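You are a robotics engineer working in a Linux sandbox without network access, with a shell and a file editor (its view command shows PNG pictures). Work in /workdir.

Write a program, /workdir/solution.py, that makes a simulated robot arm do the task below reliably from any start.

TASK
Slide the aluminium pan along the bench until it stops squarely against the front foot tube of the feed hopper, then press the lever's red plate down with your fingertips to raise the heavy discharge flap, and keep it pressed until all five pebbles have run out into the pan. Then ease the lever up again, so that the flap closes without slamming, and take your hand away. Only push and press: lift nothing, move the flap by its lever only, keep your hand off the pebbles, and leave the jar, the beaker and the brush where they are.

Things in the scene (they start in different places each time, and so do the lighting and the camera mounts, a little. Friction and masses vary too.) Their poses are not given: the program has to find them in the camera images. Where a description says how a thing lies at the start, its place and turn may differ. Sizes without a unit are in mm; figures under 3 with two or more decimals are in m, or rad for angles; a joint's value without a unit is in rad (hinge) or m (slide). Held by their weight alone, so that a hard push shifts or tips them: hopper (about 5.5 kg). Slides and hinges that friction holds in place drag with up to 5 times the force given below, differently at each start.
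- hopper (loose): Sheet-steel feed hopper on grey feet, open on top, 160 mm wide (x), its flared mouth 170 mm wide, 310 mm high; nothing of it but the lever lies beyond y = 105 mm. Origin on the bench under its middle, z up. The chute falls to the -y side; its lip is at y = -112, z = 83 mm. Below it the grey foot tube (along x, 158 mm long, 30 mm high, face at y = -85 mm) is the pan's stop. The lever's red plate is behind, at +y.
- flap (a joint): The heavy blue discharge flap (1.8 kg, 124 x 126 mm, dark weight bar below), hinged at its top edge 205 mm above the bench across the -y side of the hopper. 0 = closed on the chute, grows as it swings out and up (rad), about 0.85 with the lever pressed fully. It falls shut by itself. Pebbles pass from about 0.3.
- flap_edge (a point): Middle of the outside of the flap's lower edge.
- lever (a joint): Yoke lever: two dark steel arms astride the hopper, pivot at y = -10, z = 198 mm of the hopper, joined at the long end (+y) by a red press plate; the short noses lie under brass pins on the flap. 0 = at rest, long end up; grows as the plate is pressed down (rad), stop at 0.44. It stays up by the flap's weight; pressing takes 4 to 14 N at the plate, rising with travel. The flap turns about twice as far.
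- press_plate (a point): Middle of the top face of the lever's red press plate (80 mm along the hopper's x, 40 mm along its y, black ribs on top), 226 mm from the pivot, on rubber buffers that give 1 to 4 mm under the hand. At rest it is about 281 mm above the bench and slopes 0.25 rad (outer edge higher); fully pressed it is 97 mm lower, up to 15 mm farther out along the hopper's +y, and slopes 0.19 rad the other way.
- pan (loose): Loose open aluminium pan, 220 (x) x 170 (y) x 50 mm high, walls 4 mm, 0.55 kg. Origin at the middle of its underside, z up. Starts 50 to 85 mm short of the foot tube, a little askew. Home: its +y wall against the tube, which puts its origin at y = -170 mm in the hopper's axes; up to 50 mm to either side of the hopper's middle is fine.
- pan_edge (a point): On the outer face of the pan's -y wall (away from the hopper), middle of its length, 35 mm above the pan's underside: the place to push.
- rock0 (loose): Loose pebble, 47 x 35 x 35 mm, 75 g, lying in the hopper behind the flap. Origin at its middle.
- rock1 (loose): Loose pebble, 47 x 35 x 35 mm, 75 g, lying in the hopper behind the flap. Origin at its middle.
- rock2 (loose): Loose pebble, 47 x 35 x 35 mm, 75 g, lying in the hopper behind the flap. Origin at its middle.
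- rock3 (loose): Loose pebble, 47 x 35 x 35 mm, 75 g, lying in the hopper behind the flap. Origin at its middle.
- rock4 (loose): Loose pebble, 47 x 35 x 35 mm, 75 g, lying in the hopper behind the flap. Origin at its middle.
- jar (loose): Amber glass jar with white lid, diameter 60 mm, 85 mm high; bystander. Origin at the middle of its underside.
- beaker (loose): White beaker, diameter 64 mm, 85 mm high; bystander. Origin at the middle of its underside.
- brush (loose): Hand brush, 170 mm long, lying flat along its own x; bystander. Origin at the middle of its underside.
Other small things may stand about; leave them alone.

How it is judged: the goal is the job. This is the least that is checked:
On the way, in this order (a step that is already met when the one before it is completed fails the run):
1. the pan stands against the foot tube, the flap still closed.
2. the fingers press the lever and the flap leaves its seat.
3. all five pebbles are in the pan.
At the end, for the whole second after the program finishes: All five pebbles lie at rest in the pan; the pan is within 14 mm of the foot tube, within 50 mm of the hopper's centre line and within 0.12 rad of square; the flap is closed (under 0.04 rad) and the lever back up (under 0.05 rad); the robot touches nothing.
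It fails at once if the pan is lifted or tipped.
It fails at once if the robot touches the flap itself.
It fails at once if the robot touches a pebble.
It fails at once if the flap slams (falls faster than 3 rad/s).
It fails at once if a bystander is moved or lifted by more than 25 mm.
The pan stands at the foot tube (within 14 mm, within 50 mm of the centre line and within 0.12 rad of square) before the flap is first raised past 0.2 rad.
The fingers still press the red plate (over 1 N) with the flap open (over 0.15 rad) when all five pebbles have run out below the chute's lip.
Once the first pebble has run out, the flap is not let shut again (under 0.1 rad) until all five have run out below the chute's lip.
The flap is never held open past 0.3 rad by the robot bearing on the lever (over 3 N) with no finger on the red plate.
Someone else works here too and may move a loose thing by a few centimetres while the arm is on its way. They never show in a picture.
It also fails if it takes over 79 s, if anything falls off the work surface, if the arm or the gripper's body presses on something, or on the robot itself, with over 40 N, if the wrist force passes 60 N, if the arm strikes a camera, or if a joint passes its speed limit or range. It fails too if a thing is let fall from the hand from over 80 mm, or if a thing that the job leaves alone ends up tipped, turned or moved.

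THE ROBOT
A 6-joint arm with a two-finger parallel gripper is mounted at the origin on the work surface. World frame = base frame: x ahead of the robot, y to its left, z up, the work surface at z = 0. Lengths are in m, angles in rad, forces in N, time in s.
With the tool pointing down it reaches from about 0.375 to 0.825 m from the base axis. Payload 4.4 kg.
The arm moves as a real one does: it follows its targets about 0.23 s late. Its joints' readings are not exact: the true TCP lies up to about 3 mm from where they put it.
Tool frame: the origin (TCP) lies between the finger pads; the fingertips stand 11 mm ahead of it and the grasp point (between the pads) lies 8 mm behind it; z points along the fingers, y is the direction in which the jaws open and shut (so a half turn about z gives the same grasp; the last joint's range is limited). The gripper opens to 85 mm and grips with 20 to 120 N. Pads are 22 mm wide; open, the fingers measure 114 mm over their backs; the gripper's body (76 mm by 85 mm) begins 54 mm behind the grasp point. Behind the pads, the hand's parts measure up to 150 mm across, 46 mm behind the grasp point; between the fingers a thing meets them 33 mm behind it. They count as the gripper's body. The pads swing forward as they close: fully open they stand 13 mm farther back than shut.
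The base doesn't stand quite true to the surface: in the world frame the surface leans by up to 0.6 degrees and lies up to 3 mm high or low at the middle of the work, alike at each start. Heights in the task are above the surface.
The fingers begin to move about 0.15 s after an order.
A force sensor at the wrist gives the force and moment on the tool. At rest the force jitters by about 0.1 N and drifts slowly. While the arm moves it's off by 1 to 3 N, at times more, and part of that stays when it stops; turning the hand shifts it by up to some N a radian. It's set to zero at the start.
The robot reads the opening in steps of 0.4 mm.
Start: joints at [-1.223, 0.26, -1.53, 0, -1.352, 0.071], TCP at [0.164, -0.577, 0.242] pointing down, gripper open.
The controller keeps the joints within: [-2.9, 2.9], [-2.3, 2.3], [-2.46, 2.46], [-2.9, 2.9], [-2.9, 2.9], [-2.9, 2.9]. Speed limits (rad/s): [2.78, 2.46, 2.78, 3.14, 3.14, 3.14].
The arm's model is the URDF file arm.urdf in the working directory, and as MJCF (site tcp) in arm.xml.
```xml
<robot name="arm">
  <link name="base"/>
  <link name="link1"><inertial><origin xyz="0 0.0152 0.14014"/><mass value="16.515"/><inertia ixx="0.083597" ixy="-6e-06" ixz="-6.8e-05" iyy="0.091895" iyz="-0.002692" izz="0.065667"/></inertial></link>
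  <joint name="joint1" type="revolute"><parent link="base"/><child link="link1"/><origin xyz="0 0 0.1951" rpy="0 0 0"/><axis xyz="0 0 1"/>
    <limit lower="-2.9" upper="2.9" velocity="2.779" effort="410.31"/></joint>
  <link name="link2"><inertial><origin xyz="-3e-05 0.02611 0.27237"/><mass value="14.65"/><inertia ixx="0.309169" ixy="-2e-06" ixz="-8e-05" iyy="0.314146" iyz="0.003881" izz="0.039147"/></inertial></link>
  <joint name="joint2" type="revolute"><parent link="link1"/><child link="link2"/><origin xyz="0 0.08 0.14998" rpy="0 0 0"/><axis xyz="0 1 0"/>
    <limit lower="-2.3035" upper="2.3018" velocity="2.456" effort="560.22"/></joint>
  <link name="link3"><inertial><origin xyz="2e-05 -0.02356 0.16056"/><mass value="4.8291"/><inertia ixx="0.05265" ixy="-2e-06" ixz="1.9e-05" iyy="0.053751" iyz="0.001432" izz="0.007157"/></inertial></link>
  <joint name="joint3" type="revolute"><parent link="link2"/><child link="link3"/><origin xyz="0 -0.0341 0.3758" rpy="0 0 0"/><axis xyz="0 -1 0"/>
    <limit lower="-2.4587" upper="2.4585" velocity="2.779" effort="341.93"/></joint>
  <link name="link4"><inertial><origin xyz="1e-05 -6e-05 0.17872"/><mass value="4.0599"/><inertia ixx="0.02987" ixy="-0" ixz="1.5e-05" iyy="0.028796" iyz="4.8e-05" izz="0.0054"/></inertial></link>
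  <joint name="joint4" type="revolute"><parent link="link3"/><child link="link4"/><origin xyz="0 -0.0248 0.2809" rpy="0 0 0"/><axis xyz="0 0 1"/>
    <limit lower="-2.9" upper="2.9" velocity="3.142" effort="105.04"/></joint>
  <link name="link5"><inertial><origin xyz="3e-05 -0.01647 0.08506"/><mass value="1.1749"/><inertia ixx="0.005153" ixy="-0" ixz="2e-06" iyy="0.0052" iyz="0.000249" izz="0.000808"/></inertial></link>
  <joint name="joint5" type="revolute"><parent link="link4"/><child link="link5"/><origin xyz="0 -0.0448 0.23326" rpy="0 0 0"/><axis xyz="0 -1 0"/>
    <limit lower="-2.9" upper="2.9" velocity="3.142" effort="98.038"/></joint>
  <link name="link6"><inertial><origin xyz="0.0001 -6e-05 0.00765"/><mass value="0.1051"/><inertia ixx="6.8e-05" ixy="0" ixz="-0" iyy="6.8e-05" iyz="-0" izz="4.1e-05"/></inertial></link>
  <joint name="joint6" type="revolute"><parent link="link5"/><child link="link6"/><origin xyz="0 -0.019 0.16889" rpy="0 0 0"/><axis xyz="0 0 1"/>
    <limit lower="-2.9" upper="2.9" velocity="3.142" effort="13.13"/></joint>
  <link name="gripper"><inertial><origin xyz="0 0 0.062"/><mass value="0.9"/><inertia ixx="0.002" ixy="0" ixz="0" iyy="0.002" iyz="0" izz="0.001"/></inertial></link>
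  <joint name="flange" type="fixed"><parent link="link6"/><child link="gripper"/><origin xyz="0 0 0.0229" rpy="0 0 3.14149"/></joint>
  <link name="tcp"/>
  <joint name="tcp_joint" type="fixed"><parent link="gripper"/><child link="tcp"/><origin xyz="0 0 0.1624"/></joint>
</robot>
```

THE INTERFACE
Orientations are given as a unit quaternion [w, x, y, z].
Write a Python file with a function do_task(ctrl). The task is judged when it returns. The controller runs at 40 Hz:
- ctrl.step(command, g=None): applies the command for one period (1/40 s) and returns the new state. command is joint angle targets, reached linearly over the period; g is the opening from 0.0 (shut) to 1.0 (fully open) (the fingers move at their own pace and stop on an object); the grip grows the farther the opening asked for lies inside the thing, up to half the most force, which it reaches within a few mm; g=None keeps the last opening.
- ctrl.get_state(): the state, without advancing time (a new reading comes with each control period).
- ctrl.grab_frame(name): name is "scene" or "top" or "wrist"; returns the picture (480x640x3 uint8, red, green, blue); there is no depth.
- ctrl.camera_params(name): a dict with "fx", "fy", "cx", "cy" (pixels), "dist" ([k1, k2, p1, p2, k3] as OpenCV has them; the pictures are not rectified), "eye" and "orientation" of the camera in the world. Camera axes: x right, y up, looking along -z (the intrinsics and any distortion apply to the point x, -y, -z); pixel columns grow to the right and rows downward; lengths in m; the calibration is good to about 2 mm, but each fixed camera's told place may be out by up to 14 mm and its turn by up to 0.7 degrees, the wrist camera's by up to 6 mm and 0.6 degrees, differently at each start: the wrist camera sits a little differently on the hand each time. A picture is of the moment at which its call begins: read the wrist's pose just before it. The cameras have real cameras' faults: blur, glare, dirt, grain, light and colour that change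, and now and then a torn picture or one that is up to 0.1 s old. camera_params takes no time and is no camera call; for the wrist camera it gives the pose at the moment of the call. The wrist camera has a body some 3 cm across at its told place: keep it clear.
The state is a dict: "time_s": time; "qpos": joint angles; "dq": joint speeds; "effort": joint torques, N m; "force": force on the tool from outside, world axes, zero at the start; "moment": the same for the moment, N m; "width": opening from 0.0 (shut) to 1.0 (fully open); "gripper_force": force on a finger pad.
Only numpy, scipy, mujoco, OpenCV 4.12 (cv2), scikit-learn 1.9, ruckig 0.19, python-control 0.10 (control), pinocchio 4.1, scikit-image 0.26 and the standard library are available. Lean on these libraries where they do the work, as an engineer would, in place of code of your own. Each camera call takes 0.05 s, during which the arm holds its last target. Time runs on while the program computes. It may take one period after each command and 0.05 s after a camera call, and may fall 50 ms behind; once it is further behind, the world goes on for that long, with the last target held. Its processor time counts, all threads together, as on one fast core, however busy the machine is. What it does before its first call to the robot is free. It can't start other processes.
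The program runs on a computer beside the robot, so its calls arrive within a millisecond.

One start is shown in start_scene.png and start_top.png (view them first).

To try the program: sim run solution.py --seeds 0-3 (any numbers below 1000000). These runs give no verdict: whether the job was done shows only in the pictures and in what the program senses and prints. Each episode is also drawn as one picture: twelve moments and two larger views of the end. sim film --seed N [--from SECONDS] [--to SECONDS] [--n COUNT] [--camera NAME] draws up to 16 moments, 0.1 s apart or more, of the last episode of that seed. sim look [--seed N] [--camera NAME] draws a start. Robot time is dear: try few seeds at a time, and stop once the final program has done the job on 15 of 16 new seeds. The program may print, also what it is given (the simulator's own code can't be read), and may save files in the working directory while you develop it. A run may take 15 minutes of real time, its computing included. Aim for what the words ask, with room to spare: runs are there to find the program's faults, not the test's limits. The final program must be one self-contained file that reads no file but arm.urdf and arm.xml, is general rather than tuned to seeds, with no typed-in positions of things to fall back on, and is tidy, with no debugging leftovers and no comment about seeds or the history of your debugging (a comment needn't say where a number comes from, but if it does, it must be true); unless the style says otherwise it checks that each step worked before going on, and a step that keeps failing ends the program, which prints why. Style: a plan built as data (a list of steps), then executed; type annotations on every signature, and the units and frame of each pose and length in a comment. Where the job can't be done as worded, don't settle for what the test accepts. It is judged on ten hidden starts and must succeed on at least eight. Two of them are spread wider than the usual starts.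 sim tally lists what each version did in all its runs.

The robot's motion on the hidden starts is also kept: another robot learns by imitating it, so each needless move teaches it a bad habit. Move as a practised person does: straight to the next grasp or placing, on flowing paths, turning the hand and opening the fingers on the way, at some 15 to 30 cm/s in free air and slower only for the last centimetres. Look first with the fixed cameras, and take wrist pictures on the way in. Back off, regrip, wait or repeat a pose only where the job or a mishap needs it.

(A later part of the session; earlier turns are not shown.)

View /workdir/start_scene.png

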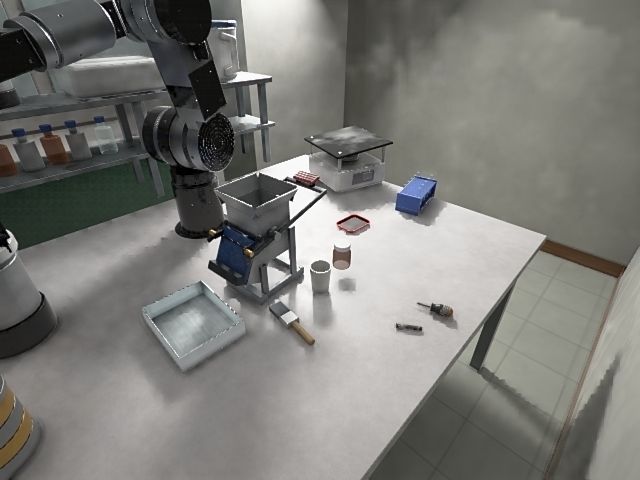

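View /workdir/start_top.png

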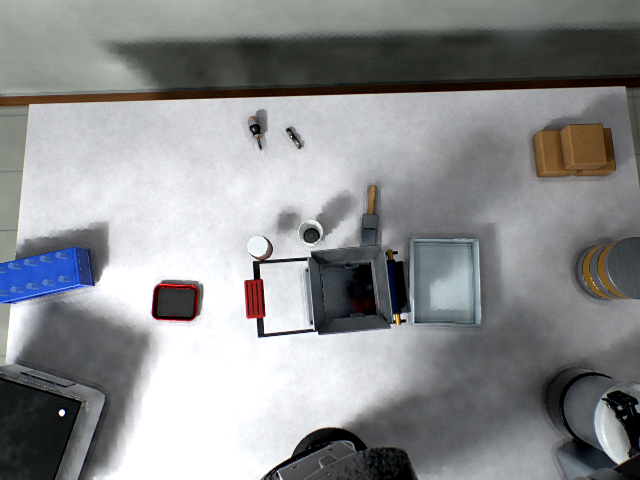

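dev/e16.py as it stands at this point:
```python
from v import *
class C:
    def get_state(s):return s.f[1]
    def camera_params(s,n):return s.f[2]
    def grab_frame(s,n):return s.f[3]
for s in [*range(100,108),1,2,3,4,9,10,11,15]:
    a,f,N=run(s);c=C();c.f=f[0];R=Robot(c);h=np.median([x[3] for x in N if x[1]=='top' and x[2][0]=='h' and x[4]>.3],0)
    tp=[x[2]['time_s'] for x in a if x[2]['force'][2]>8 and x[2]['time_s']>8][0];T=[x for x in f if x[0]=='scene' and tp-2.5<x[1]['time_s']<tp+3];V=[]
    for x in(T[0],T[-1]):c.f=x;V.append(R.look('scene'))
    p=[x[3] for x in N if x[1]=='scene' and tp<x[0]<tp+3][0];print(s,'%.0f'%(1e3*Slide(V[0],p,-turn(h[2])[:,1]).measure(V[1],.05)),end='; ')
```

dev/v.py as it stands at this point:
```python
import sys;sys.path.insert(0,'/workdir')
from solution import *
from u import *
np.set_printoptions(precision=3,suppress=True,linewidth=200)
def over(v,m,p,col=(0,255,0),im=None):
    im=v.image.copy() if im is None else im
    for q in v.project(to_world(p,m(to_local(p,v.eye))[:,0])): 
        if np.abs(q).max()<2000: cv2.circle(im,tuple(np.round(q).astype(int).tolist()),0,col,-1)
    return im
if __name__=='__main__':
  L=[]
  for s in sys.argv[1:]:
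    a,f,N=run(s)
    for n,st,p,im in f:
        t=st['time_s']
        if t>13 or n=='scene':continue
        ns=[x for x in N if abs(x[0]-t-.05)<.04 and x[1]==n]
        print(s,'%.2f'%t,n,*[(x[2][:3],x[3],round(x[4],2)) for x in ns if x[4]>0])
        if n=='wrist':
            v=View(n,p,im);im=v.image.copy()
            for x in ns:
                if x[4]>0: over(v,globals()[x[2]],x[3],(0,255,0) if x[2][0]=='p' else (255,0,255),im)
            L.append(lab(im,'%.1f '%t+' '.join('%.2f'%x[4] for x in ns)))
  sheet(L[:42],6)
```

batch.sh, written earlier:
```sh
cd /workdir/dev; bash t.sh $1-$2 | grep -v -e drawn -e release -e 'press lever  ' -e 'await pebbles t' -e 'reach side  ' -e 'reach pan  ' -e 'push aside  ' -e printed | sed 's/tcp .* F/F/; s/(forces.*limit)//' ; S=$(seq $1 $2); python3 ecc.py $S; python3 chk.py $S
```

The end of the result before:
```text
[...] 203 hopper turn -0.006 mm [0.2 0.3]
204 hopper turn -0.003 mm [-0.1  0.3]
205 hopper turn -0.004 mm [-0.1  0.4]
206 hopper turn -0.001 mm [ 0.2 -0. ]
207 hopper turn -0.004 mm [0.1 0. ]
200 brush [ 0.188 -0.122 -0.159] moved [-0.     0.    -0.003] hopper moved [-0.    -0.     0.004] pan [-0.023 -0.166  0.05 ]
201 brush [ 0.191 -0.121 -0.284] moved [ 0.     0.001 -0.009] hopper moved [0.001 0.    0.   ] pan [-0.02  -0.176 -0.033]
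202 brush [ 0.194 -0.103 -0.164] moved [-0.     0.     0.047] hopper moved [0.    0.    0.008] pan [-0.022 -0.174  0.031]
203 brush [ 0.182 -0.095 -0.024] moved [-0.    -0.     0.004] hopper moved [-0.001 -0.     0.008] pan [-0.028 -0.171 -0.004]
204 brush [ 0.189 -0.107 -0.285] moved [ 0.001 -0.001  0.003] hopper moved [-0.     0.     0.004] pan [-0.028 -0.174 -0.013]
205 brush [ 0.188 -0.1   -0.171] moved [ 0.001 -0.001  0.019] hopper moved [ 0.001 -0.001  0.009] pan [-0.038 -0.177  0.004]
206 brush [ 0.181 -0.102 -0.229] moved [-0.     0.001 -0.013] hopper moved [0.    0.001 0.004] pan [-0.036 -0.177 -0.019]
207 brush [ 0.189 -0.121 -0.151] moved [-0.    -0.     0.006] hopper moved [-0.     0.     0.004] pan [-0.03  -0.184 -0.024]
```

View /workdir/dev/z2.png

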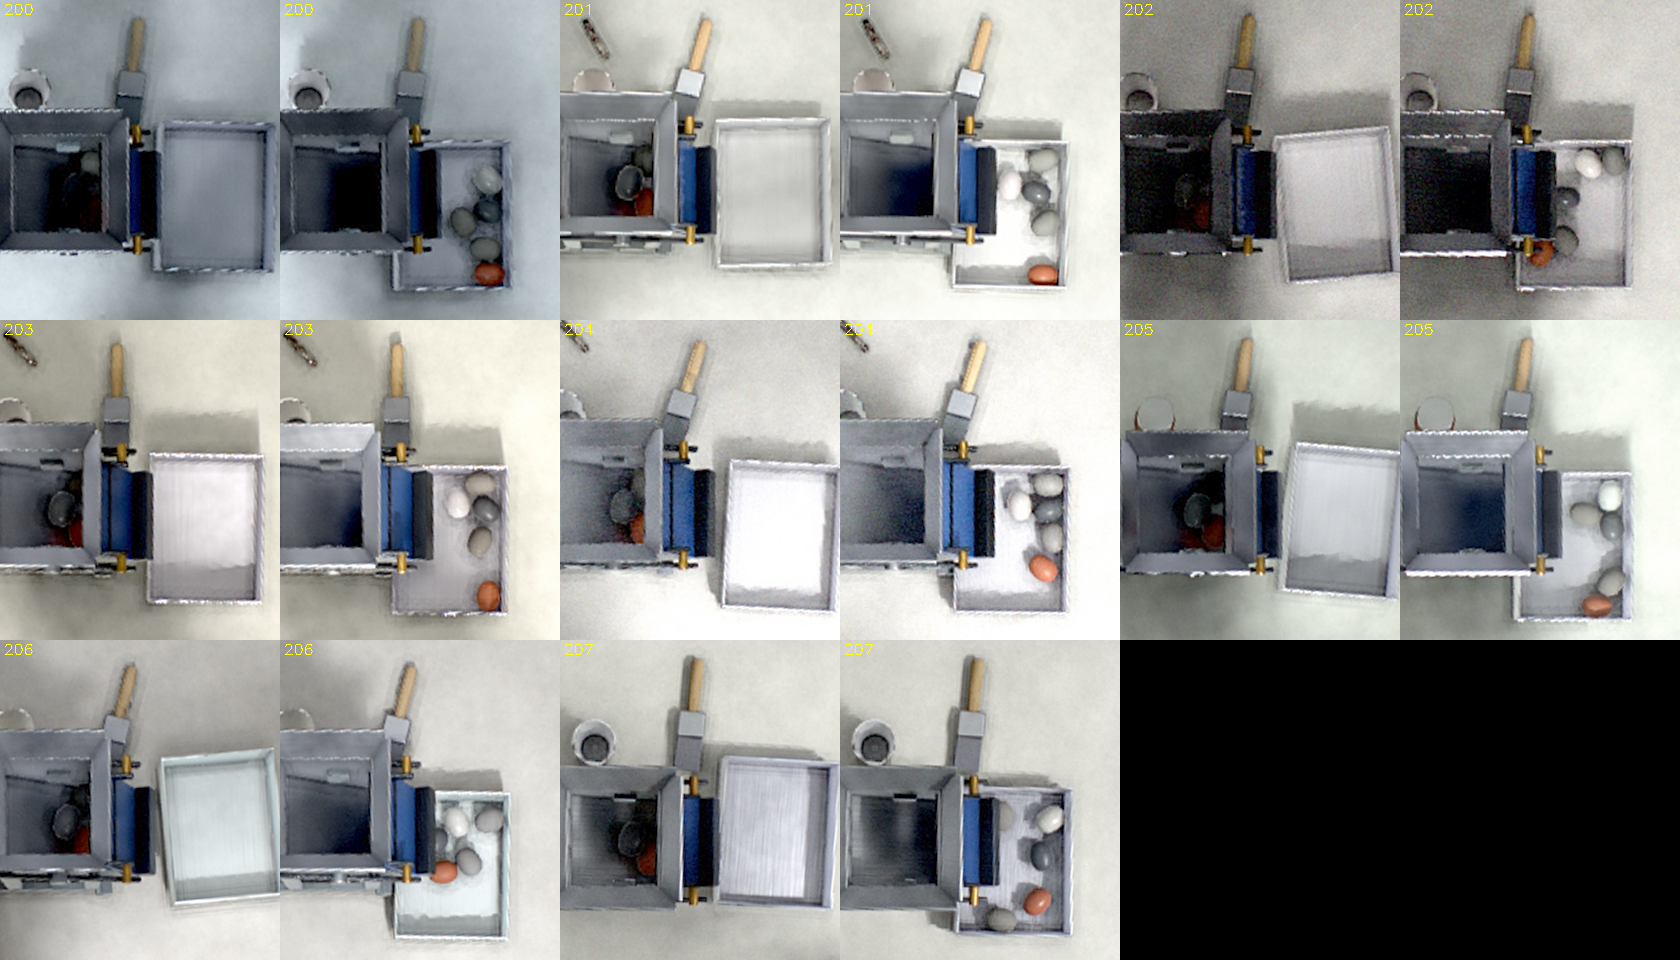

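```bash
cd /workdir/dev; bash batch.sh 208 215; sed -i 's/^for s in \[\*range(100,108).*/for s in range(200,216):/' e16.py; python3 e16.py
```

View /workdir/dev/z2.png

```text
seed 208: ran (21.55 s, 0.23 s of it while the program computed)
  peaks : {'wrist_N': 15.89, 'joint_speed': 0.18}
    survey        t=0.2 hop [ 0.567 -0.022  0.028] pan [ 0.02  -0.059  0.106] F [0. 0. 0.]
    push pan      t=10.4 hop [ 0.568 -0.019  0.028] pan [-0.031  0.     0.   ] F [ 2.2 18.5  2.8]
    reach plate   t=13.9 hop [ 0.569 -0.017  0.02 ] pan [-0.031 -0.004  0.008] F [ 2.6 14.9  3. ]
    confirm closed t=20.1 hop [ 0.568 -0.017  0.02 ] pan [-0.033 -0.006 -0.002] F [0.5 0.6 1. ]
    Done.
    change [8.49, 2.85, 8.37, 2.22, 7.81, 1.44, 7.01, 0.96, 6.64, 0.42, 6.77, 0.12]
seed 209: ran (15.76 s, 0.18 s of it while the program computed)
  peaks : {'wrist_N': 17.56, 'joint_speed': 0.31}
    survey        t=0.2 hop [ 0.511 -0.021 -0.311] pan [-0.02  -0.064  0.051] F [0. 0. 0.]
    push pan      t=5.7 hop [ 0.512 -0.003 -0.311] pan [-0.016 -0.     0.   ] F [ 8.8 20.6  3.8]
    reach plate   t=9.1 hop [ 0.511 -0.004 -0.311] pan [-0.016 -0.003  0.   ] F [ 2.2 11.9  2.7]
    confirm closed t=14.3 hop [ 0.511 -0.004 -0.311] pan [-0.015 -0.004  0.004] F [1.4 0.8 0.7]
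    Done.
    change [4.8, 0.23, 5.02, 0.0]
seed 210: ran (15.56 s, 0.16 s of it while the program computed)
  peaks : {'wrist_N': 16.12, 'joint_speed': 0.22}
    survey        t=0.2 hop [ 0.46  -0.055  0.075] pan [-0.025 -0.077 -0.024] F [0. 0. 0.]
    push pan      t=5.5 hop [ 0.465 -0.026  0.075] pan [-0.028 -0.     0.   ] F [ 3.1 17.8  2.2]
    reach plate   t=9.0 hop [ 0.463 -0.031  0.079] pan [-0.027 -0.008 -0.022] F [ 3.2 14.1  2.6]
    confirm closed t=14.2 hop [ 0.463 -0.031  0.079] pan [-0.027 -0.009 -0.022] F [0.7 0.5 0.5]
    Done.
    change [5.09, 0.0, 5.36, 0.0]
seed 211: ran (21.64 s, 0.24 s of it while the program computed)
  peaks : {'wrist_N': 17.12, 'joint_speed': 0.2}
    survey        t=0.2 hop [0.482 0.115 0.083] pan [-0.011 -0.052  0.013] F [0. 0. 0.]
    push pan      t=9.2 hop [0.494 0.125 0.088] pan [-0.029  0.     0.   ] F [ 3.4 21.4  2.5]
    reach plate   t=12.7 hop [0.494 0.128 0.083] pan [-0.029  0.    -0.005] F [ 2.6 14.2  3. ]
    confirm closed t=20.2 hop [0.493 0.127 0.083] pan [-0.028 -0.002  0.   ] F [0.5 0.4 0.7]
    Done.
    change [0.09, 0.81, 0.05, 1.66, 0.12, 2.64, 0.0, 0.95, 3.91, 0.0, 1.83, 4.81, 0.0, 2.9, 0.0]
seed 212: ran (16.6 s, 0.25 s of it while the program computed)
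  peaks : {'wrist_N': 16.25, 'joint_speed': 0.16}
    survey        t=0.2 hop [0.606 0.032 0.184] pan [-0.023 -0.085  0.022] F [0. 0. 0.]
    push pan      t=6.5 hop [0.611 0.045 0.184] pan [-0.022  0.     0.   ] F [ 2.9 17.1  3.2]
    reach plate   t=10.0 hop [0.604 0.04  0.184] pan [-0.017 -0.003  0.   ] F [ 3.8 16.2  2.9]
    confirm closed t=15.2 hop [0.604 0.038 0.184] pan [-0.016 -0.006 -0.013] F [0.8 0.6 0.2]
    Done.
    change [7.25, 0.21, 7.24, 0.0]
seed 213: ran (20.23 s, 0.31 s of it while the program computed)
  peaks : {'wrist_N': 14.49, 'joint_speed': 0.21}
    survey        t=0.3 hop [ 0.575  0.122 -0.059] pan [-0.005 -0.061 -0.089] F [0. 0. 0.]
    push pan      t=9.5 hop [ 0.581  0.119 -0.059] pan [-0.033  0.     0.   ] F [ 4.7 13.4  3.3]
    reach plate   t=13.1 hop [ 0.589  0.115 -0.055] pan [-0.04  -0.005 -0.008] F [ 2.6 11.1  1.8]
    confirm closed t=18.8 hop [ 0.588  0.115 -0.055] pan [-0.039 -0.007 -0.009] F [0.7 0.5 0.6]
    Done.
    change [4.5, 1.84, 4.46, 1.27, 4.53, 0.15, 4.53, 0.0]
seed 214: ran (19.66 s, 0.18 s of it while the program computed)
  peaks : {'wrist_N': 12.76, 'joint_speed': 0.18}
    survey        t=0.1 hop [0.546 0.043 0.246] pan [ 0.003 -0.061 -0.098] F [0. 0. 0.]
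    push pan      t=9.6 hop [0.551 0.055 0.25 ] pan [-0.03 -0.    0.  ] F [ 4.2 12.6  2. ]
    reach plate   t=13.1 hop [0.555 0.053 0.25 ] pan [-0.031 -0.005 -0.004] F [ 2.8 10.   2.3]
    confirm closed t=18.2 hop [0.554 0.053 0.25 ] pan [-0.031 -0.009 -0.008] F [0.7 0.6 0.7]
    Done.
    change [6.89, 0.03, 6.83, 0.0]
seed 215: ran (19.86 s, 0.21 s of it while the program computed)
  peaks : {'wrist_N': 14.45, 'joint_speed': 0.2}
    survey        t=0.2 hop [ 0.477 -0.109  0.218] pan [ 0.001 -0.086  0.024] F [0. 0. 0.]
    push pan      t=9.7 hop [ 0.491 -0.108  0.218] pan [-0.029  0.     0.   ] F [ 3.4 13.6  2.7]
    reach plate   t=13.2 hop [ 0.482 -0.11   0.222] pan [-0.019 -0.005 -0.013] F [2.2 8.6 2.7]
    confirm closed t=18.4 hop [ 0.482 -0.111  0.222] pan [-0.02  -0.007 -0.028] F [0.8 0.5 0.4]
    Done.
    change [7.05, 0.14, 7.08, 0.0]
8 run

208 hopper turn 0.001 mm [0.4 0. ]
209 hopper turn -0.004 mm [-0.3  0.1]
210 hopper turn -0.008 mm [-0.1  0. ]
211 hopper turn -0.002 mm [-0.4 -0. ]
212 hopper turn -0.004 mm [-0.   0.1]
213 hopper turn -0.005 mm [0.2 0.1]
214 hopper turn 0.000 mm [ 0.2 -0.3]
215 hopper turn -0.002 mm [-0.2  0.3]
208 brush [ 0.181 -0.102 -0.273] moved [0.    0.    0.001] hopper moved [-0.    -0.    -0.004] pan [-0.033 -0.186 -0.033]
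209 brush [ 0.191 -0.116 -0.309] moved [-0.001  0.    -0.01 ] hopper moved [0.    0.    0.008] pan [-0.015 -0.176  0.004]
210 brush [ 0.192 -0.1   -0.039] moved [-0.001  0.001  0.021] hopper moved [ 0.    -0.     0.008] pan [-0.027 -0.197 -0.026]
211 brush [ 0.182 -0.1   -0.276] moved [ 0.001  0.    -0.   ] hopper moved [0.001 0.    0.009] pan [-0.03  -0.169  0.023]
212 brush [ 0.184 -0.133 -0.334] moved [-0.     0.    -0.008] hopper moved [-0.001  0.     0.   ] pan [-0.015 -0.178 -0.024]
213 brush [ 0.183 -0.1   -0.248] moved [-0.001 -0.    -0.048] hopper moved [-0.    -0.     0.008] pan [-0.039 -0.171 -0.004]
214 brush [ 0.188 -0.127 -0.323] moved [ 0.001 -0.001  0.013] hopper moved [ 0.001 -0.001  0.004] pan [-0.03  -0.179 -0.015]
215 brush [ 0.18  -0.123 -0.156] moved [ 0.     0.    -0.007] hopper moved [ 0.    -0.001  0.   ] pan [-0.023 -0.176 -0.015]
200 -6; 201 4; 202 1; 203 3; 204 3; 205 6; 206 7; 207 5; 208 5; 209 -2; 210 3; 211 -2; 212 2; 213 3; 214 3; 215 3;
```

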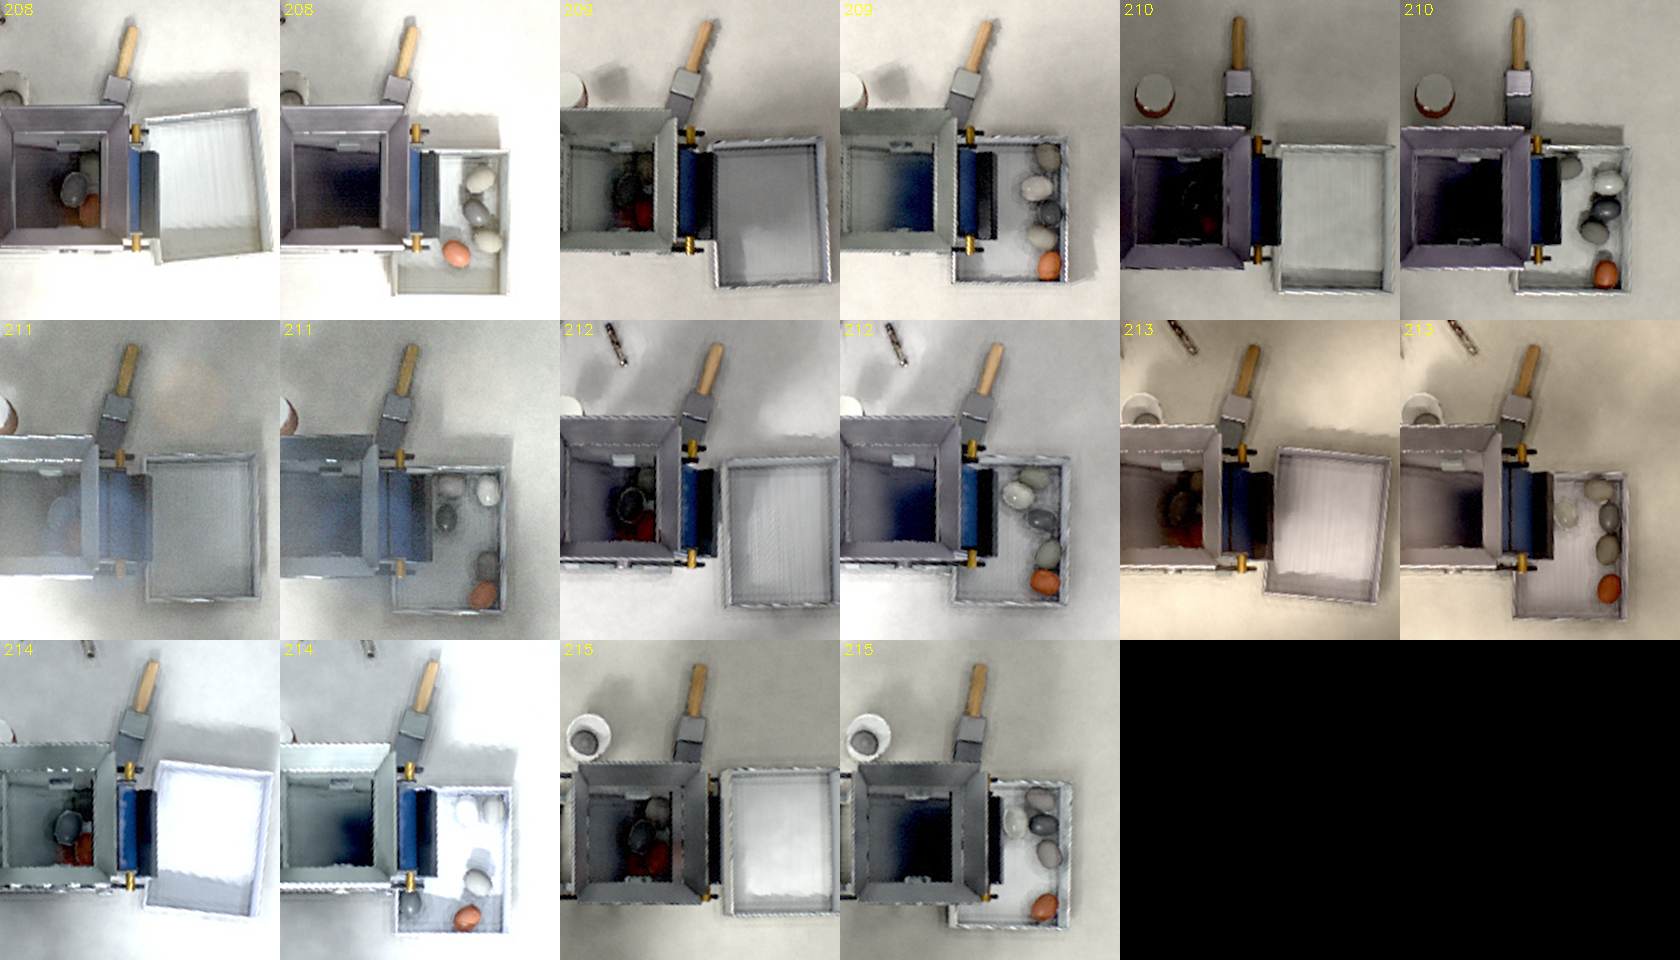

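```bash
cd /workdir/dev; python3 - <<'E'
from v import *
L=[]
for k in(0,-1):
  for s in (208,210,211):
    a,f,N=run(s);tp=[x[2]['time_s'] for x in a if x[2]['force'][2]>8 and x[2]['time_s']>8][0];x=[x for x in f if x[0]=='scene' and tp-2.5<x[1]['time_s']][k]
    p=[y[3] for y in N if y[1]=='scene'][-1];c=proj(x[2],to_world(p,[0,.03,.04]))
    L.append(lab(cv2.normalize(cv2.resize(cv2.getRectSubPix(x[3],(140,116),tuple(c.round())),None,fx=4.5,fy=4.5,interpolation=cv2.INTER_CUBIC),None,0,255,cv2.NORM_MINMAX),str(s)))
sheet(L,3)
E
cd ..; sim run solution.py --seeds 216 --film; md5sum solution.py; python3 -m pyflakes solution.py; awk 'length>120' solution.py; python3 - <<'E'
import ast,re
s=open('solution.py').read();t=ast.parse(s)
for n in ast.walk(t):
    if isinstance(n,ast.FunctionDef):
        if n.returns is None or any(a.annotation is None and a.arg!='self' for a in n.args.args):print('untyped',n.name)
        if len(re.findall(r'\b'+n.name+r'\b',s))<2:print('unused',n.name)
print([c for c in set(re.findall(r'\b[A-Z][A-Z_]{3,}\b',s)) if len(re.findall(r'\b'+c+r'\b',s))<2],len(s.splitlines()))
E
sed -n 1,100p solution.py
```

View /workdir/dev/z.png

```text
seed 216: ran (19.71 s, 0.16 s of it while the program computed)
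  peaks (forces smoothed over 0.04 s; joint_speed as a share of its limit): {'wrist_N': 11.5, 'joint_speed': 0.19}
  printed:
    Done.
seed 216 drawn, picture: /workdir/pics/film_76_216.png
1 run
175cdd5a56a1df5b452ad5b89c5b7061  solution.py
unused do_task
['CC_STAT_AREA', 'INTER_LINEAR', 'MORPH_CLOSE', 'INTER_NEAREST'] 1004
"""Push the pan against the hopper's foot tube, then hold the lever until the pebbles are out.

If the brush lies in the pan's way, or the pan is far off centre, the pan is pushed aside first.

Units: lengths in m, angles in rad, forces in N, time in s, unless a comment says px.
Frames: "world" is the robot's base frame; "hopper", "pan" and "brush" are those things' own
frames (origin on the bench under the middle, z up; the chute points along the hopper's -y).
A Pose is (x, y, yaw) of a thing on the bench. A Hand is (x, y, z, yaw) of the TCP, tool
pointing down; at yaw 0 the jaws open along world x and the wrist camera is on the -y side.
"""

from copy import copy
from dataclasses import dataclass
from itertools import cycle
from typing import Any, Callable, Optional

import cv2
import mujoco
import numpy as np
from numpy.typing import ArrayLike
from ruckig import InputParameter, OutputParameter, Ruckig
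from scipy.interpolate import BSpline, interp1d
from scipy.spatial.transform import Rotation

Array = np.ndarray
Pose = np.ndarray  # (x m, y m, yaw rad), world frame unless stated
Hand = np.ndarray  # (x m, y m, z m, yaw rad), world frame
Model = Callable[[Array], Array]  # camera place -> edge marks seen from there (m, thing's frame)

cv2.setNumThreads(1)

# Pan: m, pan frame.
PAN_HALF = np.array([0.110, 0.085])
PAN_HEIGHT = 0.050
PAN_WALL = 0.004
PAN_EDGE = np.array([0.0, -0.085, 0.035])  # the place to push

# Hopper: m and rad, hopper frame.
PAN_HOME_Y = -0.170  # the pan's origin when it stands against the foot tube
PAN_ASIDE = 0.033  # the farthest off centre the pan is put
PIVOT = np.array([0.0, -0.010, 0.198])
PLATE = np.array([0.0, 0.200, 0.281])  # middle of the red plate's top, lever at rest
PLATE_SLOPE = 0.25
LEVER_CLEAR = -0.07  # lever angle at which the fingertips are just off the resting plate
LEVER_OPEN = 0.39  # flap wide open, lever a little short of its stop
HOPPER_HULL = np.array([  # corners of the flap's weight bar and of the mouth above it
    [x, y, z] for x in (-0.066, 0.066) for y, z in ((-0.152, 0.085), (-0.152, 0.105), (-0.085, 0.31), (0.085, 0.31))
])
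PEBBLE_RADIUS = 0.019  # m

# Brush: m, brush frame, handle toward +x; the edges of its +y half.
BRUSH_HALF = np.array([
    [[0.008, 0.010, 0.012], [0.082, 0.010, 0.012]],  # handle, side
    [[0.085, 0.000, 0.012], [0.085, 0.008, 0.012]],  # handle, end
    [[-0.085, 0.020, 0.018], [0.007, 0.020, 0.018]],  # head, side
    [[0.007, 0.000, 0.020], [0.007, 0.020, 0.020]],  # ferrule, handle end
    [[-0.030, 0.000, 0.020], [-0.030, 0.020, 0.020]],  # ferrule, bristle end
    [[-0.085, 0.000, 0.018], [-0.085, 0.020, 0.018]],  # bristles, end
])
BRUSH_HANDLE = np.array([0.046, 0.0, 0.015])
BRUSH_ROOM = 0.014  # m, wanted between the brush and the passing pan

# Robot.
PERIOD = 0.025  # s
LAG = 0.23  # s
TOOL_DOWN = np.array([[0.0, -1.0, 0.0], [-1.0, 0.0, 0.0], [0.0, 0.0, -1.0]])  # tool axes in the world
TIP_AHEAD = 0.011  # m, tool frame: fingertips beyond the TCP
PAD_HALF = 0.011  # m, tool frame: half a pad's width
FINGER_FRONT = 0.015  # m, tool frame: TCP to a wall that the open fingers push sideways
JAW_HALF = 0.0425  # m, tool frame: pad of an open finger
FINGER_SPAN_HALF = 0.057  # m, tool frame: back of an open finger
# m, level axes of the hand: the open pads' inner corners as the wrist camera shows them on average.
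OPEN_TIPS = np.array([[0.043, -0.006, 0.0], [-0.043, -0.006, 0.0]])
ARM_SPAN = 0.870  # m, shoulder to wrist with the elbow still a little bent
# Points (m, each in its link's frame) joined by rods of ARM_RADIUS (m) that cover the arm.
ARM_POINTS = [("link3", [0.0, 0.0, 0.0]), ("link4", [0.0, 0.0, 0.0]), ("link5", [0.0, 0.0, 0.0]),
              ("link5", [0.0, 0.08, 0.0]), ("link6", [0.0, 0.0, 0.0]), ("gripper", [0.0, 0.0, 0.12])]
ARM_RADIUS = 0.07
OPEN, SHUT = 1.0, 0.0

# Motion.
PUSH_Z = 0.027  # m, world: TCP height when pushing the pan
STANDOFF = 0.022  # m, between pads and pan when the hand comes down behind it
HOP_Z = 0.095  # m, world: TCP height for hopping over the pan
LOOK_Z = 0.290  # m, world: TCP height from which the hand swoops down to the pan
CROSS_Z = 0.385  # m, world: TCP height for crossing the hopper
HAND_SCALE = np.array([1.0, 1.0, 1.0, 0.15])  # makes a change of Hand a length: 1 rad counts 0.15 m
LIFT = np.array([0.0, 0.0, 0.05, 0.0])  # m, world: takes the hand clear of what it touched
FREE_SPEED, PUSH_SPEED, LEVER_SPEED = 0.26, 0.05, 0.06  # m/s
NEAR_SPEED, TOUCH_SPEED = 0.04, 0.012  # m/s
ACCELERATION = 0.6  # m/s^2
BRAKING = 3.0  # 1/s: speed allowed per length of path left
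STEERING = 4.0  # 1/s: correcting speed per length of drift
BUMP_FORCE, TUBE_FORCE, LEVER_STOP_FORCE = 14.0, 7.0, 25.0  # N

# Vision.
GOOD_FIT = {"top": 0.25, "scene": 0.25, "wrist": 0.35}  # least edge agreement of a believable fit
LOOK_EVERY = 4  # commands between two pictures on the move
TRIES = 3
```

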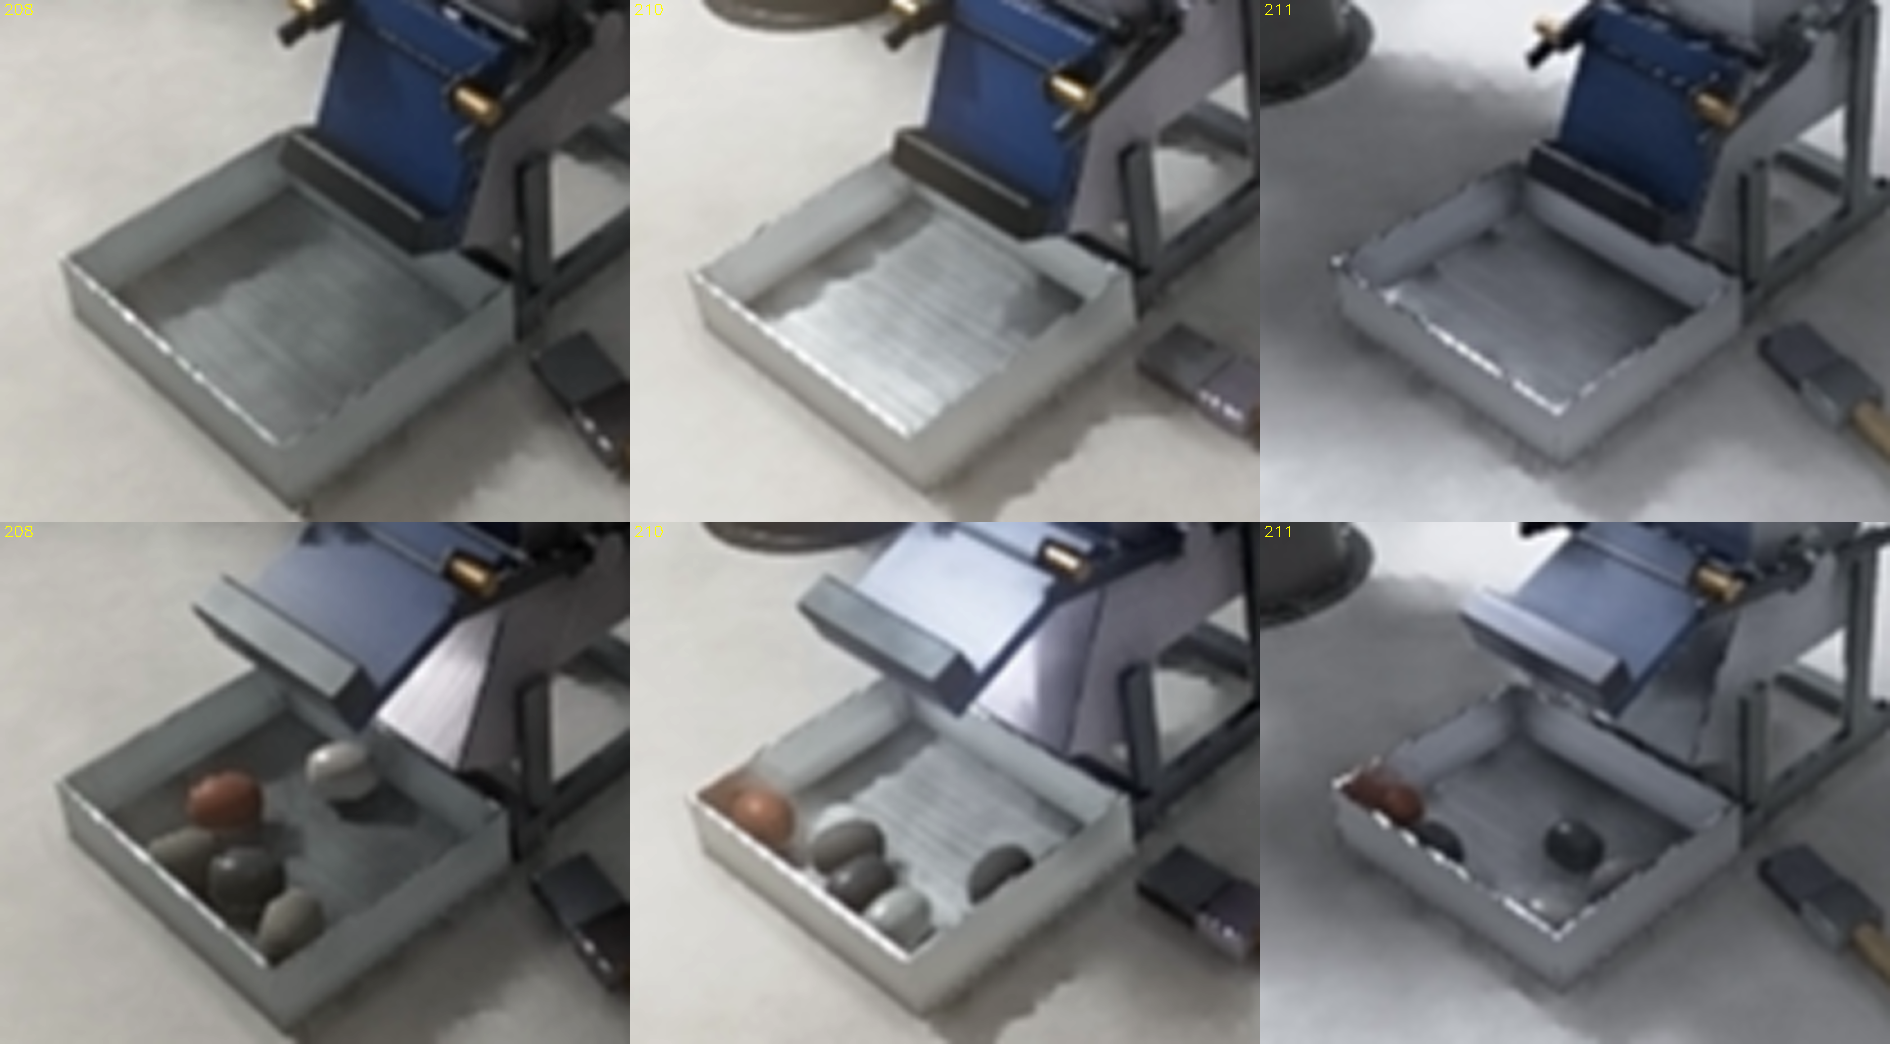

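View /workdir/pics/film_76_216.png

```bash
cd /workdir; rm -rf __pycache__; sim tally | tail -25 | cut -c1-200
```

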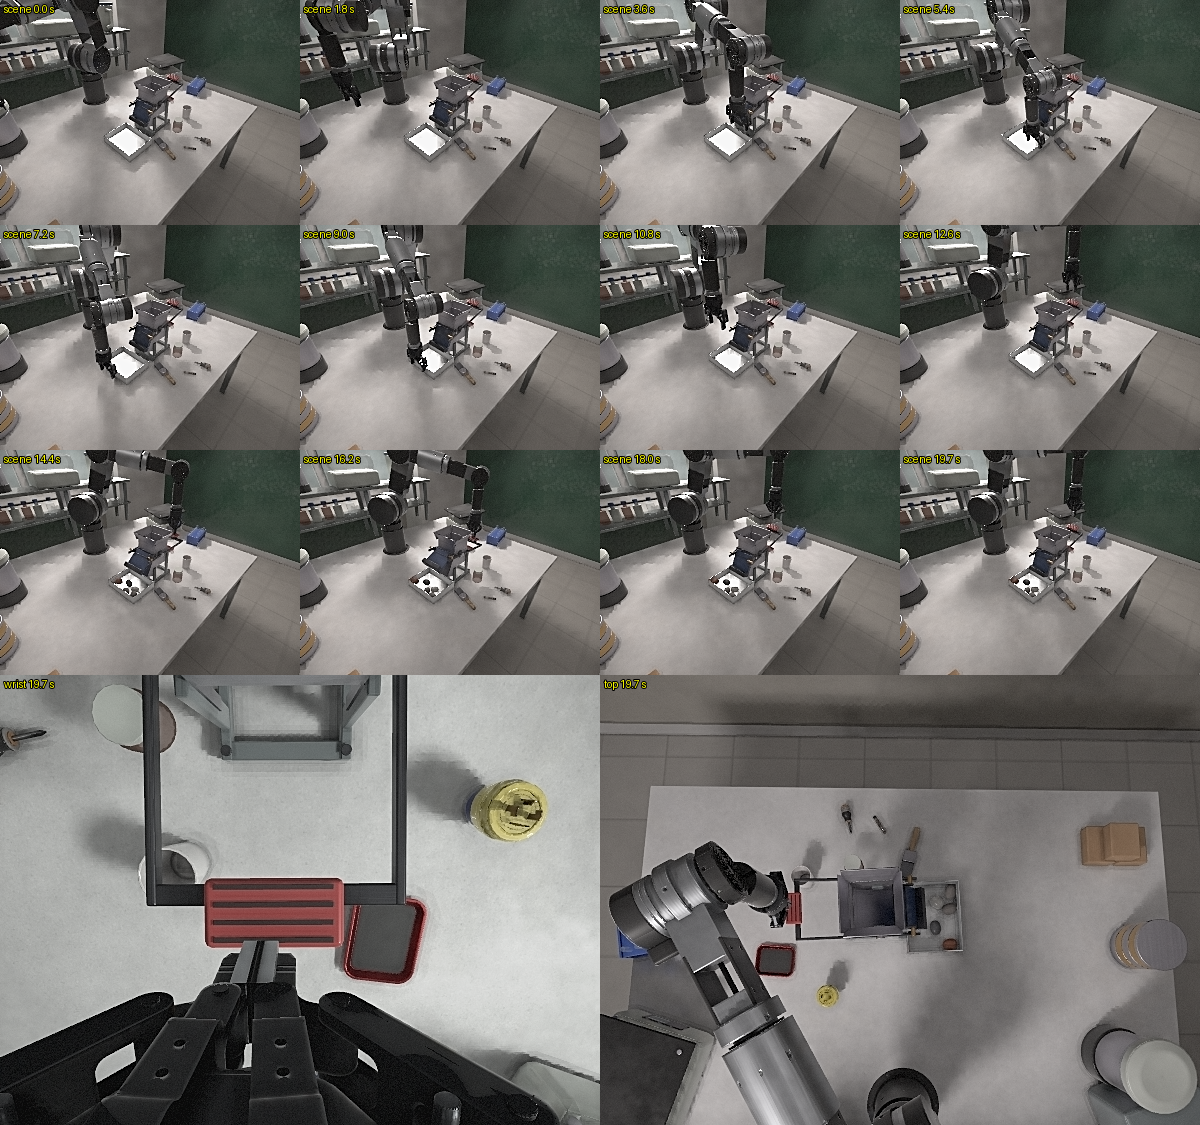

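```text
versions 1-5: 21 runs
version 6, dev/w.py: 3 runs, on seeds 0-2; peak wrist force 15 N, highest fall 44 mm, largest shift of a thing to be left alone 20 mm
version 7, dev/w.py: 5 runs, on seeds 4-8; peak wrist force 18 N, highest fall 61 mm, largest shift of a thing to be left alone 35 mm
version 8, dev/w.py: 6 runs, on seeds 9-14; peak wrist force 16 N, highest fall 61 mm, largest shift of a thing to be left alone 51 mm
version 9, dev/w.py: 3 runs, on seeds 6,10,14; peak wrist force 17 N, highest fall 54 mm, largest shift of a thing to be left alone 0 mm
version 10, dev/w.py: 4 runs, on seeds 0,10-11,15; peak wrist force 16 N, highest fall 62 mm, largest shift of a thing to be left alone 0 mm
version 11, dev/w.py: 2 runs, on seeds 7-8; peak wrist force 19 N, highest fall 61 mm, largest shift of a thing to be left alone 0 mm
version 12, dev/w.py: 1 runs, on seeds 5; peak wrist force 16 N, highest fall 41 mm, largest shift of a thing to be left alone 0 mm
version 13, dev/w.py: 2 runs, on seeds 1,3; peak wrist force 17 N, highest fall 61 mm, largest shift of a thing to be left alone 0 mm
version 14, dev/w.py: 4 runs, on seeds 1-2,4,9; peak wrist force 17 N, highest fall 59 mm, largest shift of a thing to be left alone 0 mm
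version 15, dev/w.py: 8 runs, on seeds 100-107; peak wrist force 18 N, highest fall 60 mm, largest shift of a thing to be left alone 0 mm
version 16, dev/w.py: 16 runs, on seeds 200-215; peak wrist force 18 N, highest fall 61 mm, largest shift of a thing to be left alone 0 mm
version 17, solution.py as it stands: 1 runs, on seeds 216; peak wrist force 12 N, highest fall 62 mm, largest shift of a thing to be left alone 0 mm
```

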